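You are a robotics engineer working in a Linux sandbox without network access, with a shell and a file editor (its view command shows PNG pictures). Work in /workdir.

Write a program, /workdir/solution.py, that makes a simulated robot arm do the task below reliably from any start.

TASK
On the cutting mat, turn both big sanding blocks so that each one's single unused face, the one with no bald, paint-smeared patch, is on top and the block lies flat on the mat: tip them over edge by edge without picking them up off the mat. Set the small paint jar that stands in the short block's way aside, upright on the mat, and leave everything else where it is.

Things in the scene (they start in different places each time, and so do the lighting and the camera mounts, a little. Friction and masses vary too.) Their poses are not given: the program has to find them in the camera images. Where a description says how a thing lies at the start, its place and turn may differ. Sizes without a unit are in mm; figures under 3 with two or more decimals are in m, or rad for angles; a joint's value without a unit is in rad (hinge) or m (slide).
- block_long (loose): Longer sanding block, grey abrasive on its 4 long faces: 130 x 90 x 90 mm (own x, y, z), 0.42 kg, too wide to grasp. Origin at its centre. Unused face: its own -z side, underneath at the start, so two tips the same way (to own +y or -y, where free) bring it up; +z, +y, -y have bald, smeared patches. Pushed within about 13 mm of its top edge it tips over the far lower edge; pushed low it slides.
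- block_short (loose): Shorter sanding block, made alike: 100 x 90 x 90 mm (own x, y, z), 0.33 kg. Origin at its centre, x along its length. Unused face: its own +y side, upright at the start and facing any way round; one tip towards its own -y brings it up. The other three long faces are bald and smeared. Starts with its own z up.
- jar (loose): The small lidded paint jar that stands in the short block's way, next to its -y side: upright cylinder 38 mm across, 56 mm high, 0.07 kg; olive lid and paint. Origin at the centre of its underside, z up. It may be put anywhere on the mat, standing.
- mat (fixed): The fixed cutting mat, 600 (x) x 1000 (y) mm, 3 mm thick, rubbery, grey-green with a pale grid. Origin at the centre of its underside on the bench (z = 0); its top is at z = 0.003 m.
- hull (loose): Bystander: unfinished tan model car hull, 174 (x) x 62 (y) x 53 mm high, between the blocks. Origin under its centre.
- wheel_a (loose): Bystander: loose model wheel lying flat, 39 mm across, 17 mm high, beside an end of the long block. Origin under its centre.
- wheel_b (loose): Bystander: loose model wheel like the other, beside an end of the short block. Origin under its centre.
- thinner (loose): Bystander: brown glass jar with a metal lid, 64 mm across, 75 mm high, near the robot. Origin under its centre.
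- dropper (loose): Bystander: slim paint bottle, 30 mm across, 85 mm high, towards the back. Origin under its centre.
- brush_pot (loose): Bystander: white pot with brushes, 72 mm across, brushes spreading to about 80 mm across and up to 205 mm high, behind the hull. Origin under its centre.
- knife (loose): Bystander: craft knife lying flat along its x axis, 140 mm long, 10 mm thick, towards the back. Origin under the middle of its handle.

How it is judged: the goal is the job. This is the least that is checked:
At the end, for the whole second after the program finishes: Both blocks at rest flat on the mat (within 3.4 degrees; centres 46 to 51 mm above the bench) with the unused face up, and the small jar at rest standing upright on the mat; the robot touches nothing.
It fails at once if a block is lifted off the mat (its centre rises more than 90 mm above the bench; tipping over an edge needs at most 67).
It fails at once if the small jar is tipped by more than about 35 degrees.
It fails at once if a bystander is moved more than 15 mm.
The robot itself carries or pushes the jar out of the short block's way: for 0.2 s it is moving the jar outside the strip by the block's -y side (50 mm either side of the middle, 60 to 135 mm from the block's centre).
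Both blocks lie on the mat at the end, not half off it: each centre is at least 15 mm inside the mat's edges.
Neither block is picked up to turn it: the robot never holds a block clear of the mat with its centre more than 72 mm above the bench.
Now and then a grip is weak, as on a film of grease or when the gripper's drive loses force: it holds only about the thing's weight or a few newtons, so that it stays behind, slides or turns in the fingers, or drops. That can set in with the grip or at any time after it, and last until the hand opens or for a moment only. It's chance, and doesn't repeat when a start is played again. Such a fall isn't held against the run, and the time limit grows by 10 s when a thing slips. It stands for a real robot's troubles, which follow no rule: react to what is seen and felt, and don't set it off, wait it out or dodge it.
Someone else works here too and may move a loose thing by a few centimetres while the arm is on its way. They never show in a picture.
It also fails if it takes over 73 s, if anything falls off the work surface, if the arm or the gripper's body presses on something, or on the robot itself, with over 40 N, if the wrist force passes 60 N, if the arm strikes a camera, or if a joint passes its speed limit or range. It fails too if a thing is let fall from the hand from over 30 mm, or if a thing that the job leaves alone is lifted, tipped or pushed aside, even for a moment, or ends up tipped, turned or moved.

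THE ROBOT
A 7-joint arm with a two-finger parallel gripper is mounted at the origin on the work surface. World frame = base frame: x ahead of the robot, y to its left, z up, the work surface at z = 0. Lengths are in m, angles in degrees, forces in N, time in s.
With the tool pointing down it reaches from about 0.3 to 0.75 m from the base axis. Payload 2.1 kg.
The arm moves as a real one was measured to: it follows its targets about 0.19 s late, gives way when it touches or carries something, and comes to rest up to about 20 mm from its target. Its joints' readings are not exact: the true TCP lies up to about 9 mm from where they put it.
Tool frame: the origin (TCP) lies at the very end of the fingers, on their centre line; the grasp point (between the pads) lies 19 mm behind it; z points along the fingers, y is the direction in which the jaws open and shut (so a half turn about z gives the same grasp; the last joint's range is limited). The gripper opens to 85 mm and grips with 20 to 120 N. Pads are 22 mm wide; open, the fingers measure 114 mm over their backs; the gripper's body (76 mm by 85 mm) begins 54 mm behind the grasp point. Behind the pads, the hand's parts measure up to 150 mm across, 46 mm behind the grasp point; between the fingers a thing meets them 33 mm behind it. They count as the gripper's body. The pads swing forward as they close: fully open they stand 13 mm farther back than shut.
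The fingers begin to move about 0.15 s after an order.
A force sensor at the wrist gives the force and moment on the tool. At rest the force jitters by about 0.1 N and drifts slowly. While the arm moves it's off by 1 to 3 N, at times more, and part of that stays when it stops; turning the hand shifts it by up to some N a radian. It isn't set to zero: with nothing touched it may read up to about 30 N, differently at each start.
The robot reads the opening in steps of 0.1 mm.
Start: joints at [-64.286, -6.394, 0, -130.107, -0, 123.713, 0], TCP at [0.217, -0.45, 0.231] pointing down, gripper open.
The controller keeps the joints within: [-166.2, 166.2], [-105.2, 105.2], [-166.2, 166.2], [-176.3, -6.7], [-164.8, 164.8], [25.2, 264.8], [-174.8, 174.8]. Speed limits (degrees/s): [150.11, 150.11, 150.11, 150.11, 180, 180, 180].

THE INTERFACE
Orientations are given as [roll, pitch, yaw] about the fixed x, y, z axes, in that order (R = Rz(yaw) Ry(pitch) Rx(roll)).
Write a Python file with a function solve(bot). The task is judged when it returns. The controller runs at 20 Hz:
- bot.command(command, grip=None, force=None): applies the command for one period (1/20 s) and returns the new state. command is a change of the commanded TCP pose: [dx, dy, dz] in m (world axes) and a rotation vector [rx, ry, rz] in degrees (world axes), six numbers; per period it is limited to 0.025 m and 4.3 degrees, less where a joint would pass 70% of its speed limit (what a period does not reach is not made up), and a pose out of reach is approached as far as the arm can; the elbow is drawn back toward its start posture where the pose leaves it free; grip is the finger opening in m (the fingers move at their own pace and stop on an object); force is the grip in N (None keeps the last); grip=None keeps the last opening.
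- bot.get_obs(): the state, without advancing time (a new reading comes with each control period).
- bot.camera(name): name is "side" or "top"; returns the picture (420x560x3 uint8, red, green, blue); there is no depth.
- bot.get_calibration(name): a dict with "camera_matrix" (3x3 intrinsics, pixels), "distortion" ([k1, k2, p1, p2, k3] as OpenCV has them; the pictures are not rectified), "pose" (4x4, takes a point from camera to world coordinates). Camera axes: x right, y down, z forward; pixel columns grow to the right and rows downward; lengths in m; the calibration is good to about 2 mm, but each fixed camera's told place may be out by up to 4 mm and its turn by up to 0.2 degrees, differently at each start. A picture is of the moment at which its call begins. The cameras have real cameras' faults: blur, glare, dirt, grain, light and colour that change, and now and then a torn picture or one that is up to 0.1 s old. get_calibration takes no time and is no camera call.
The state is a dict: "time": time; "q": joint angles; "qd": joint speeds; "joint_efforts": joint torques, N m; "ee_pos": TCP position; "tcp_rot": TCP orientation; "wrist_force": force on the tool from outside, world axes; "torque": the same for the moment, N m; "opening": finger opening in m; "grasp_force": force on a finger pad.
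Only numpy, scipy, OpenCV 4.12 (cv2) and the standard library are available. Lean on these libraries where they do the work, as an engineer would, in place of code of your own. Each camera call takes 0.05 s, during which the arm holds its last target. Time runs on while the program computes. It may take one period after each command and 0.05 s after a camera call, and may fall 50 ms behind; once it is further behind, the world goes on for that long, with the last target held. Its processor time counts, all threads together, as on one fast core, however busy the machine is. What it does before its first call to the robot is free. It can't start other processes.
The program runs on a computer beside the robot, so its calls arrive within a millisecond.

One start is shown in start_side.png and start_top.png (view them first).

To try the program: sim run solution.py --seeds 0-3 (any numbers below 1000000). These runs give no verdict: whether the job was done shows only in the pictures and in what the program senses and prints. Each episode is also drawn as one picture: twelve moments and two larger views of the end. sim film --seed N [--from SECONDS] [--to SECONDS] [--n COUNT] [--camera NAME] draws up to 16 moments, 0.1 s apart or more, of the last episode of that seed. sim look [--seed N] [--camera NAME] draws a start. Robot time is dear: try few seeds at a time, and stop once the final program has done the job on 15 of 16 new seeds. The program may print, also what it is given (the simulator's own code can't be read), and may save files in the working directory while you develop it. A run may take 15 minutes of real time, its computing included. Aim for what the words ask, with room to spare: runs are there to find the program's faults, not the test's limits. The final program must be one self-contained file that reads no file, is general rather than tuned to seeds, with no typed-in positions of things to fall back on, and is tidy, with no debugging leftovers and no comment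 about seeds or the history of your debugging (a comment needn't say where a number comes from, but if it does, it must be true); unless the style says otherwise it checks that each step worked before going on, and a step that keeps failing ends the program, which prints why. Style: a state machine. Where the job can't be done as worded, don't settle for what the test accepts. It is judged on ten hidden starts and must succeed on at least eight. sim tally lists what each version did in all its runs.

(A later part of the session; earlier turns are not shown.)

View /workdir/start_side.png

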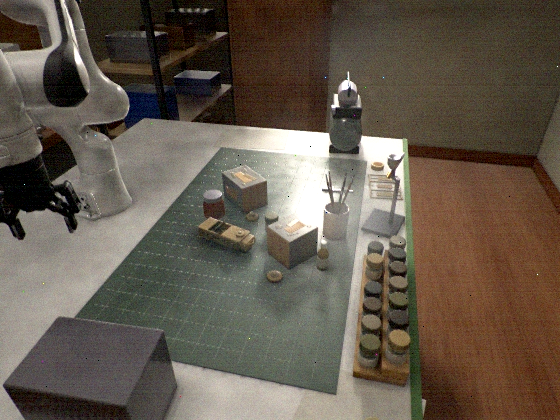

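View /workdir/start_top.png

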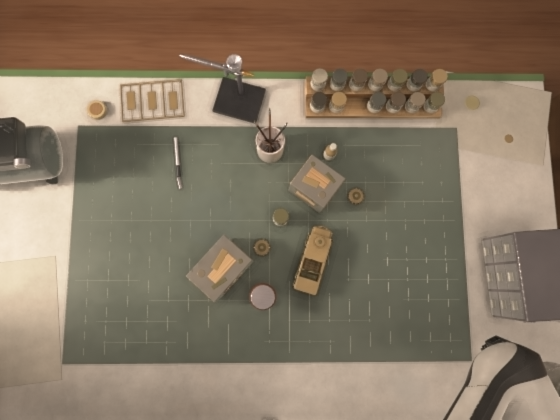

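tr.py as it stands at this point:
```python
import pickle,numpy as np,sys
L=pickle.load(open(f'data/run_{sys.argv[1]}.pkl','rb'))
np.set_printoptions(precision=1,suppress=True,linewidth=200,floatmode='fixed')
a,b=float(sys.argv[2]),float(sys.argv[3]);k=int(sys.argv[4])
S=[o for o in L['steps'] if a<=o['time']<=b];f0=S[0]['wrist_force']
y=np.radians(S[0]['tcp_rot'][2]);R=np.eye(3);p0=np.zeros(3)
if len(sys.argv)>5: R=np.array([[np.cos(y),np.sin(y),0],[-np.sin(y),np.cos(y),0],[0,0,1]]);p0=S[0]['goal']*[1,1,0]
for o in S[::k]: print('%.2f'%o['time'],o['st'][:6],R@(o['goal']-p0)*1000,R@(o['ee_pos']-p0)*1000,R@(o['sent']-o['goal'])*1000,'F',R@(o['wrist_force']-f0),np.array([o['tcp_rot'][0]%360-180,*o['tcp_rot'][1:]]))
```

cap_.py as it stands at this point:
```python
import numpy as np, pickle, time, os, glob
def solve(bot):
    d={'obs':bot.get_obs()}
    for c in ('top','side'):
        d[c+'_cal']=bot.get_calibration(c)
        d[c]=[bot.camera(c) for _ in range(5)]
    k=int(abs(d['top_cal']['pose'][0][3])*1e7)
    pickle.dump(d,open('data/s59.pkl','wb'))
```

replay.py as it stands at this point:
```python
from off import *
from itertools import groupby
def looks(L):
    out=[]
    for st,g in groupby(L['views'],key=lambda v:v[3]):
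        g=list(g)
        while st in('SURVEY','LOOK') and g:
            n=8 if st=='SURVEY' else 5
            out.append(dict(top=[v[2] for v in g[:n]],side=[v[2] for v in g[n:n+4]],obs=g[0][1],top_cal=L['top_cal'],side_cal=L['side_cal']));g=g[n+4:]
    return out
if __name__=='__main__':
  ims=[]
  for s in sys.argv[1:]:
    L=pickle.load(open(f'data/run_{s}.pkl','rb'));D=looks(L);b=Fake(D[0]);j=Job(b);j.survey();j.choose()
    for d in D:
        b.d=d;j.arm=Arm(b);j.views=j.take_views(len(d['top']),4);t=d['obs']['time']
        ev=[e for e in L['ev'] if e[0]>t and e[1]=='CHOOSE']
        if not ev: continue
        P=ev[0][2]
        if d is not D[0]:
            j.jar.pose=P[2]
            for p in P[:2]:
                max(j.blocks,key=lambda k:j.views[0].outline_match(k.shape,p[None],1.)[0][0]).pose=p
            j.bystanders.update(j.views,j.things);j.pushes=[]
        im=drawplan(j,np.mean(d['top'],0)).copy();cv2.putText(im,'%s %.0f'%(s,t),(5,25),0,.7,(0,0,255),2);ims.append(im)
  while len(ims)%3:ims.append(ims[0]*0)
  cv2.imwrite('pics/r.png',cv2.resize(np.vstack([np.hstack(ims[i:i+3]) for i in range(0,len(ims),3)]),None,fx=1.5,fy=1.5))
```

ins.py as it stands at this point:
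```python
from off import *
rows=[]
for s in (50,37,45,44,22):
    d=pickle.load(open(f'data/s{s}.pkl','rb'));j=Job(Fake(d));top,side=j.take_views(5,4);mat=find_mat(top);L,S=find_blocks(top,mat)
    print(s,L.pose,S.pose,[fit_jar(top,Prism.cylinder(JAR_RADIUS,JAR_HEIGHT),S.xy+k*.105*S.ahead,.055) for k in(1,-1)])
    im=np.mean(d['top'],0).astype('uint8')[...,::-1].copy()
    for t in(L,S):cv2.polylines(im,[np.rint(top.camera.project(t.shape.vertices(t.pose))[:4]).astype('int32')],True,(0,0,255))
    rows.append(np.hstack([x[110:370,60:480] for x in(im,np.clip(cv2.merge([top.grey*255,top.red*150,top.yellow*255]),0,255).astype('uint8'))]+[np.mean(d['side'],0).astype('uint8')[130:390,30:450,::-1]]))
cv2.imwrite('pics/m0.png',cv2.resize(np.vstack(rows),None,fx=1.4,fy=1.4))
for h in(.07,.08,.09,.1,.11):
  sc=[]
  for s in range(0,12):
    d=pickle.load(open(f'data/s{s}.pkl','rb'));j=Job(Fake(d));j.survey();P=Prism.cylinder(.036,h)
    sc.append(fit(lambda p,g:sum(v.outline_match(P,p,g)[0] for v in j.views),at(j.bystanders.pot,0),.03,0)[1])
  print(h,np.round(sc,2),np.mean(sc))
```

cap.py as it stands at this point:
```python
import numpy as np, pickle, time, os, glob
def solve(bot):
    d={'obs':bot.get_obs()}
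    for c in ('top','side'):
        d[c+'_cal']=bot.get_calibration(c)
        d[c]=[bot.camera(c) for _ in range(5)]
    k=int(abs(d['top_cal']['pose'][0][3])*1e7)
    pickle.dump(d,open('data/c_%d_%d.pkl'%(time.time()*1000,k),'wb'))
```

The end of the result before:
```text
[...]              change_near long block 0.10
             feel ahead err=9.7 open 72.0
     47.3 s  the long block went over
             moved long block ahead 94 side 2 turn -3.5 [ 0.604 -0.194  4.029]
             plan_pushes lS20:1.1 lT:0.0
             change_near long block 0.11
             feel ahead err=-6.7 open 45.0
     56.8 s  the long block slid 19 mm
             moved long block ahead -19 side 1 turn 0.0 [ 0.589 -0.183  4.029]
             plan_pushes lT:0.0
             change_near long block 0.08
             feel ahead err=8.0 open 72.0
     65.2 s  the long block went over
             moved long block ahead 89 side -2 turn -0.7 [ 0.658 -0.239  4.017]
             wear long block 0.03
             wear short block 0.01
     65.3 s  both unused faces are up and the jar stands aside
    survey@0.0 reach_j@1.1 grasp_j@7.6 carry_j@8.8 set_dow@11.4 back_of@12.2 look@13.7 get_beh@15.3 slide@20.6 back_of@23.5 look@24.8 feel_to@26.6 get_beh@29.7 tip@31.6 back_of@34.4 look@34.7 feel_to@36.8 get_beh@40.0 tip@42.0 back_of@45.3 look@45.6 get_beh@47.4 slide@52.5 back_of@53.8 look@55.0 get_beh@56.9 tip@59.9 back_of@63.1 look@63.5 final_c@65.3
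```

```bash
cd /workdir; python3 replay.py 40 103; python3 tr.py 102 16 19 1 r | head -60; sim look --seed 101 --camera top; python3 -c "
import cv2
a=cv2.imread('pics/look_101.png');cv2.imwrite('pics/k.png',cv2.resize(a[100:380,60:480],None,fx=3,fy=3,interpolation=cv2.INTER_CUBIC))"; ls -la data/run_10*
```

View /workdir/pics/r.png

View /workdir/pics/k.png

```text
16.03 GET_BE [  0.0   0.0 107.8] [ 13.3  -0.7 108.6] [-7.2  4.7  4.0] F [0.0 0.0 0.0] [-0.0 -0.1 40.4]
16.08 GET_BE [ -5.2   0.1 107.8] [  7.8  -0.6 108.9] [-5.3  4.4  3.9] F [-0.5  0.2  0.0] [-0.0 -0.1 40.4]
16.13 GET_BE [ -9.2   0.1 107.8] [  2.0  -0.3 108.8] [-1.6  4.0  4.2] F [-1.2 -0.1 -0.7] [-0.1 -0.1 40.4]
16.18 GET_BE [-11.5   0.1 107.8] [ -3.6   0.1 108.4] [2.0 3.3 4.9] F [-1.7  0.5 -0.8] [-0.1 -0.1 40.4]
16.23 GET_BE [-12.9   0.1 107.8] [ -8.3   0.4 108.0] [1.7 2.8 5.6] F [-2.1  0.9 -0.7] [-0.0 -0.1 40.4]
16.28 GET_BE [-12.9   0.1 107.8] [-11.4   0.6 107.8] [6.2 2.4 5.9] F [-1.5  0.7 -0.6] [ 0.0 -0.1 40.3]
16.33 GET_BE [-12.9   0.1 107.8] [-13.0   0.4 107.8] [1.2 2.5 5.8] F [-1.5  0.4 -0.1] [ 0.0 -0.1 40.2]
16.58 GET_BE [-12.9   0.1 107.2] [-12.9   0.2 108.4] [ 0.8 -1.7 -4.2] F [-0.6  0.4 -0.4] [-0.0 -0.1 40.2]
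16.63 GET_BE [-12.9   0.1 106.4] [-13.0   0.2 108.4] [ 0.3 -1.5 -4.3] F [-0.5  0.3 -0.3] [-0.1 -0.1 40.2]
16.68 GET_BE [-12.9   0.1 104.8] [-13.0   0.2 108.2] [ 0.6 -1.8 -6.1] F [-0.3  0.4 -0.2] [-0.1 -0.1 40.3]
16.73 GET_BE [-12.9   0.1 102.8] [-13.0   0.0 107.5] [ 0.6 -1.9 -7.0] F [-0.3  0.5  0.0] [-0.1 -0.1 40.3]
16.78 GET_BE [-12.9   0.1 100.5] [-13.1  -0.1 106.1] [ 0.8 -1.7 -6.3] F [-0.5  0.3 -0.2] [-0.1 -0.1 40.3]
16.83 GET_BE [-12.9   0.1  98.0] [-13.1  -0.3 104.2] [ 1.0 -1.4 -6.0] F [-0.6  0.3 -0.2] [-0.2 -0.1 40.3]
16.88 GET_BE [-12.9   0.1  95.6] [-13.2  -0.2 101.7] [ 1.2 -1.3 -5.6] F [-0.4  0.2 -0.2] [-0.2 -0.1 40.3]
16.93 GET_BE [-12.9   0.1  93.1] [-13.2  -0.1  99.0] [ 1.3 -1.6 -5.2] F [-0.4  0.5 -0.7] [-0.2 -0.1 40.3]
16.98 GET_BE [-12.9   0.1  90.7] [-13.1   0.1  96.2] [ 1.2 -1.8 -4.9] F [-0.4  0.5 -0.9] [-0.2 -0.0 40.4]
17.03 GET_BE [-12.9   0.1  88.2] [-13.0   0.3  93.6] [ 1.0 -2.1 -4.6] F [-0.5  0.5 -1.3] [-0.2 -0.0 40.4]
17.08 GET_BE [-12.9   0.1  85.9] [-12.9   0.3  91.0] [ 0.8 -2.0 -4.1] F [-0.6  0.8 -1.0] [-0.1 -0.0 40.4]
17.13 GET_BE [-12.9   0.1  83.8] [-12.8   0.2  88.6] [ 0.7 -1.9 -3.1] F [-0.5  0.0 -0.5] [-0.1  0.0 40.4]
17.18 GET_BE [-12.9   0.1  82.3] [-12.8   0.2  86.4] [ 0.8 -1.5 -2.0] F [-0.6  0.4 -0.6] [-0.1  0.0 40.4]
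17.23 GET_BE [-12.9   0.1  81.4] [-13.0   0.1  84.3] [ 0.9 -1.4 -0.9] F [-0.2  0.5 -0.8] [-0.1  0.0 40.4]
17.28 GET_BE [-12.9   0.1  80.8] [-13.1   0.3  82.6] [ 1.2 -1.4 -1.3] F [-0.4  0.3 -0.8] [-0.0  0.0 40.4]
17.33 GET_BE [-12.9   0.1  80.8] [-13.3   0.5  81.3] [ 1.4 -1.7  0.5] F [-0.6  0.1 -0.7] [ 0.0  0.0 40.4]
17.38 GET_BE [-12.9   0.1  80.8] [-13.3   0.7  80.5] [ 1.4 -2.0 -1.2] F [-0.5  0.2 -0.6] [ 0.1  0.0 40.4]
17.43 GET_BE [-12.9   0.1  80.8] [-13.2   0.8  80.1] [ 1.3 -2.1 -1.0] F [-0.6  0.4 -0.8] [ 0.1  0.0 40.4]
17.48 TIP [-12.5   0.1  80.8] [-13.0   0.9  80.1] [ 3.9 -2.7 -0.4] F [-0.5  0.4 -0.4] [ 0.1  0.0 40.4]
17.53 TIP [-11.7   0.2  80.8] [-12.8   0.9  80.1] [ 4.8 -3.6 -0.6] F [-0.7  0.6 -0.6] [ 0.1 -0.0 40.4]
17.58 TIP [-10.4   0.2  80.8] [-12.4   0.9  80.1] [ 4.6 -5.2 -0.2] F [-0.7  0.5 -0.6] [ 0.1 -0.0 40.5]
17.63 TIP [-9.2  0.2 80.8] [-11.6   1.1  80.0] [ 2.4 -4.5  0.1] F [-0.7  0.5 -0.5] [ 0.1 -0.0 40.5]
17.68 TIP [-7.9  0.2 80.8] [-10.4   0.9  80.2] [ 1.6 -3.9  0.3] F [-0.6  0.4 -0.4] [ 0.1 -0.1 40.6]
17.73 TIP [-6.7  0.2 80.8] [-9.2  0.5 80.3] [ 1.2 -2.5  0.3] F [-0.6  0.4 -0.6] [ 0.1 -0.1 40.7]
17.78 TIP [-5.4  0.2 80.8] [-8.2 -0.0 80.5] [ 1.0 -1.3  0.3] F [-0.7  0.7 -0.5] [ 0.0 -0.1 40.8]
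17.83 TIP [-4.2  0.2 80.8] [-7.9 -0.1 80.4] [ 1.6 -0.7  0.2] F [-1.7  0.4  0.2] [ 0.1  0.0 40.9]
17.88 TIP [-3.4  0.1 81.3] [-7.9 -0.0 80.4] [0.9 1.1 7.1] F [-2.1  0.3 -0.1] [ 0.1  0.1 41.0]
17.93 TIP [-2.3  0.1 82.1] [-7.7  0.1 80.5] [5.4 3.0 8.8] F [-2.1  0.2 -0.4] [ 0.2  0.2 41.0]
17.98 TIP [-0.5  0.0 83.4] [-7.2  0.5 80.6] [ 9.1  2.8 11.2] F [-2.7  0.6 -1.4] [ 0.3  0.3 41.0]
18.03 TIP [ 1.8 -0.0 85.3] [-6.0  1.0 80.7] [ 7.9  2.1 13.0] F [-2.7  0.8 -1.2] [ 0.4  0.3 40.9]
18.08 TIP [ 4.3 -0.0 87.6] [-3.6  1.6 81.2] [ 6.4  1.4 13.3] F [-2.7  1.4 -1.6] [ 0.6  0.3 40.9]
18.13 TIP [ 7.0 -0.0 90.0] [-0.7  1.6 82.6] [ 5.4  0.8 13.4] F [-2.3  1.3 -1.1] [ 0.7  0.3 40.9]
18.18 TIP [ 9.8 -0.0 92.3] [ 2.3  1.3 84.8] [ 4.9  1.3 13.1] F [-2.0  1.1 -1.3] [ 0.7  0.4 40.9]
18.23 TIP [12.6 -0.0 94.6] [ 5.1  0.9 87.5] [ 5.2  2.2 12.4] F [-1.7  1.6 -1.1] [ 0.8  0.4 40.9]
18.28 TIP [15.6 -0.0 96.8] [ 7.9  0.4 90.4] [ 5.7  2.3 11.5] F [-1.6  0.9 -0.8] [ 0.8  0.3 40.9]
18.33 TIP [18.5 -0.0 98.8] [10.7  0.0 93.2] [ 6.1  2.7 10.9] F [-2.2  0.8 -0.5] [ 0.7  0.3 40.9]
18.38 TIP [ 21.6   0.0 100.8] [13.6 -0.2 95.8] [ 6.4  2.9 10.4] F [-1.9  0.8 -0.6] [ 0.6  0.3 40.8]
18.43 TIP [ 24.7   0.0 102.7] [16.7 -0.2 98.1] [ 6.6  2.7 10.3] F [-1.5  0.4 -0.8] [ 0.6  0.2 40.8]
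18.48 TIP [ 27.8   0.0 104.5] [ 19.8  -0.1 100.2] [ 6.4  2.4 10.5] F [-2.3  0.0  0.3] [ 0.5  0.2 40.8]
18.53 TIP [ 31.0   0.0 106.2] [ 23.0  -0.2 102.3] [ 6.5  2.3 10.4] F [-2.2  0.0 -0.1] [ 0.4  0.2 40.8]
18.58 TIP [ 34.3   0.0 107.8] [ 26.3  -0.1 104.3] [ 6.8  2.3 10.0] F [-2.2 -0.1  0.0] [ 0.3  0.2 40.7]
18.63 TIP [ 37.6   0.0 109.3] [ 29.7  -0.2 106.2] [6.6 2.2 9.8] F [-2.1  0.5 -0.0] [ 0.3  0.2 40.7]
18.68 TIP [ 41.0   0.0 110.7] [ 33.2  -0.2 108.0] [6.6 2.4 9.4] F [-1.5  0.9  0.3] [ 0.2  0.1 40.7]
18.73 TIP [ 44.3   0.0 112.0] [ 36.8  -0.2 109.7] [6.4 2.3 9.2] F [-1.3  0.9  0.1] [ 0.2  0.1 40.7]
18.78 TIP [ 47.8   0.1 113.1] [ 40.2  -0.3 111.2] [6.4 2.4 8.9] F [-1.6  0.4  0.8] [ 0.2  0.1 40.7]
18.83 TIP [ 51.2   0.1 114.2] [ 43.8  -0.3 112.6] [6.6 2.1 8.3] F [-1.6  0.5  0.5] [ 0.1  0.1 40.7]
18.88 TIP [ 54.7   0.1 115.2] [ 47.3  -0.3 113.9] [6.8 0.8 6.4] F [-1.7  0.3  0.4] [ 0.1  0.1 40.7]
18.93 TIP [ 58.3   0.1 116.0] [ 50.8  -0.4 115.0] [ 7.6 -1.6  3.0] F [-1.6  0.4  0.6] [ 0.1  0.1 40.7]
18.98 TIP [ 61.8   0.1 116.8] [ 54.4  -0.4 116.2] [ 7.7 -2.2  1.9] F [-1.5  0.1  0.2] [ 0.0  0.0 40.7]
picture: /workdir/pics/look_3.png
-rw-r--r-- 1 agent agent 45657331 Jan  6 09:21 data/run_100.pkl
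-rw-r--r-- 1 agent agent 67108864 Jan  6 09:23 data/run_101.pkl
-rw-r--r-- 1 agent agent 54964250 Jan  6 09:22 data/run_102.pkl
-rw-r--r-- 1 agent agent 64316442 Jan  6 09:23 data/run_103.pkl
[ WARN:0@0.018] global loadsave.cpp:275 findDecoder imread_('pics/look_101.png'): can't open/read file: check file path/integrity
Traceback (most recent call last):
  File "<string>", line 3, in <module>
    a=cv2.imread('pics/look_101.png');cv2.imwrite('pics/k.png',cv2.resize(a[100:380,60:480],None,fx=3,fy=3,interpolation=cv2.INTER_CUBIC))
                                                                          ~^^^^^^^^^^^^^^^^
TypeError: 'NoneType' object is not subscriptable
```

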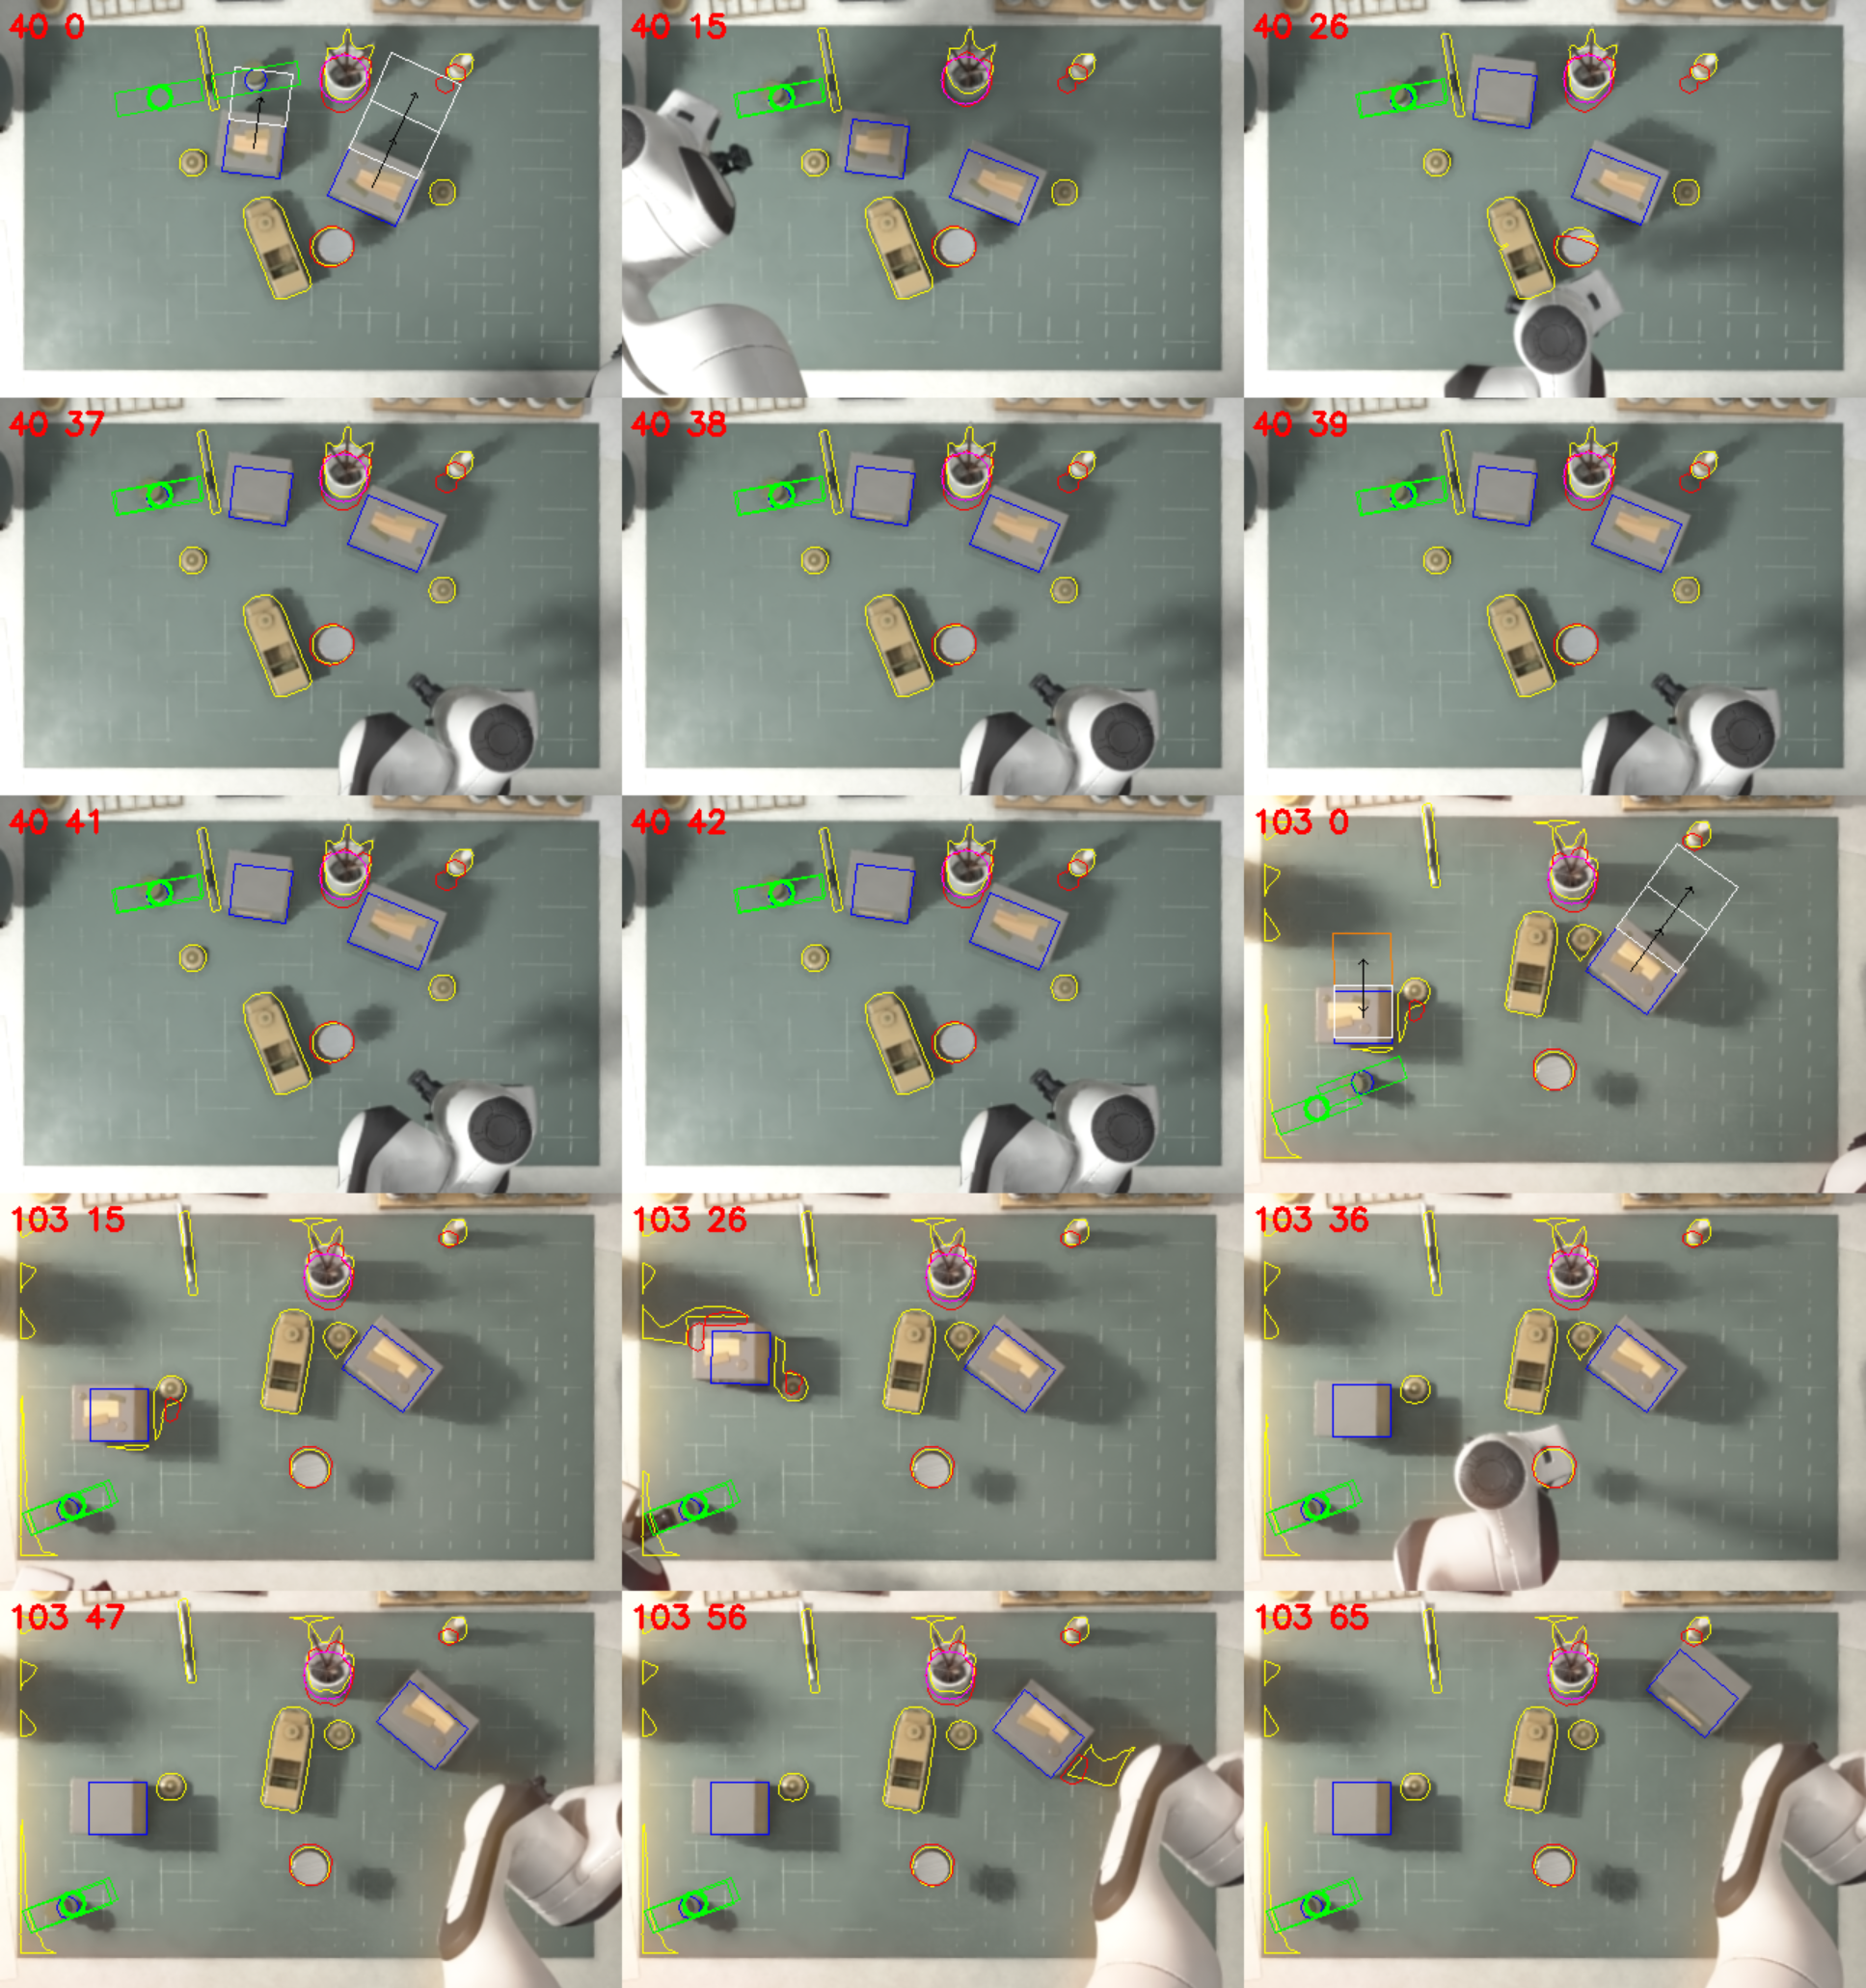

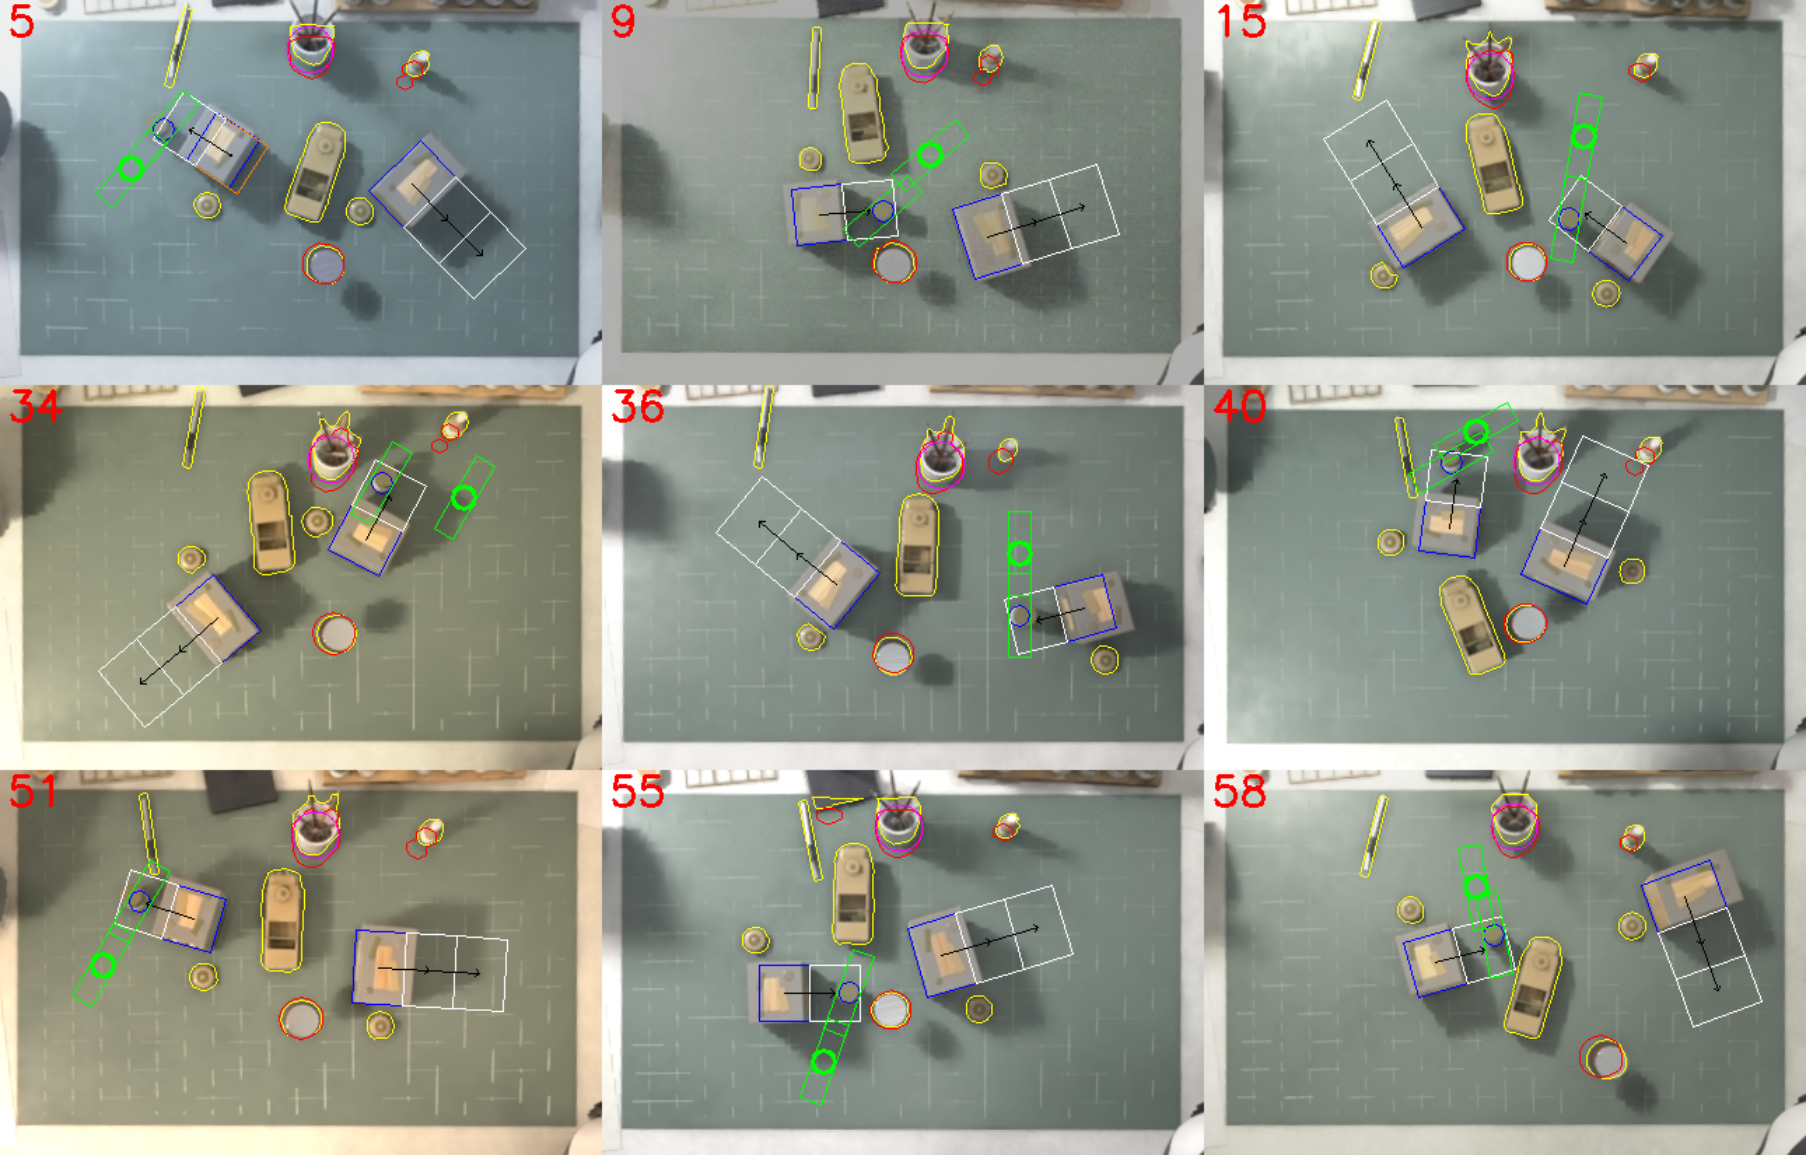

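```bash
cd /workdir; sed "s#'data/c_%d_%d.pkl'%(time.time()\*1000,k)#'data/s101.pkl'#" cap.py > cap_.py; sim run cap_.py --seeds 101 >/dev/null
cat > ins.py <<'E'
from replay import *
for s in (102,103,100):
    pickle.dump(looks(pickle.load(open(f'data/run_{s}.pkl','rb')))[0],open(f'data/s{s}.pkl','wb'))
D=[pickle.load(open(f'data/s{s}.pkl','rb')) for s in(101,102,103)]+[looks(pickle.load(open('data/run_103.pkl','rb')))[k] for k in (2,5)]
rows=[]
for d in D:
    j=Job(Fake(d));j.arm=Arm(j.bot)
    try:j.survey();j.choose();im=drawplan(j,np.mean(d['top'],0));print([(t.pose) for t in j.blocks])
    except Exception as e: print(e);im=np.zeros((275,430,3),'uint8')
    top=j.views[0];im0=np.mean(d['top'],0).astype('uint8')[...,::-1].copy()
    for t in j.blocks:cv2.polylines(im0,[np.rint(top.camera.project(t.shape.vertices(t.pose))[:4]*16).astype('int32')],True,(0,0,255),1,16,4)
    rows.append(np.hstack([im,im0[100:375,60:490],cv2.applyColorMap(np.clip(top.red*128,0,255).astype('uint8'),cv2.COLORMAP_TURBO)[100:375,60:490]]))
cv2.imwrite('pics/k.png',cv2.resize(np.vstack(rows),None,fx=1.45,fy=1.45))
E
python3 ins.py
```

View /workdir/pics/k.png

```text
[array([0.6232    , 0.1939    , 3.75359265]), array([ 0.5364, -0.1254,  1.173 ])]
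[array([ 0.4625, -0.3107, -0.864 ]), array([0.4075, 0.2043, 0.983 ])]
[array([0.4532    , 0.33      , 1.58159265]), array([ 0.5318, -0.1332,  0.948 ])]
cannot make out the jar beside the short block
cannot make out the jar beside the short block
```

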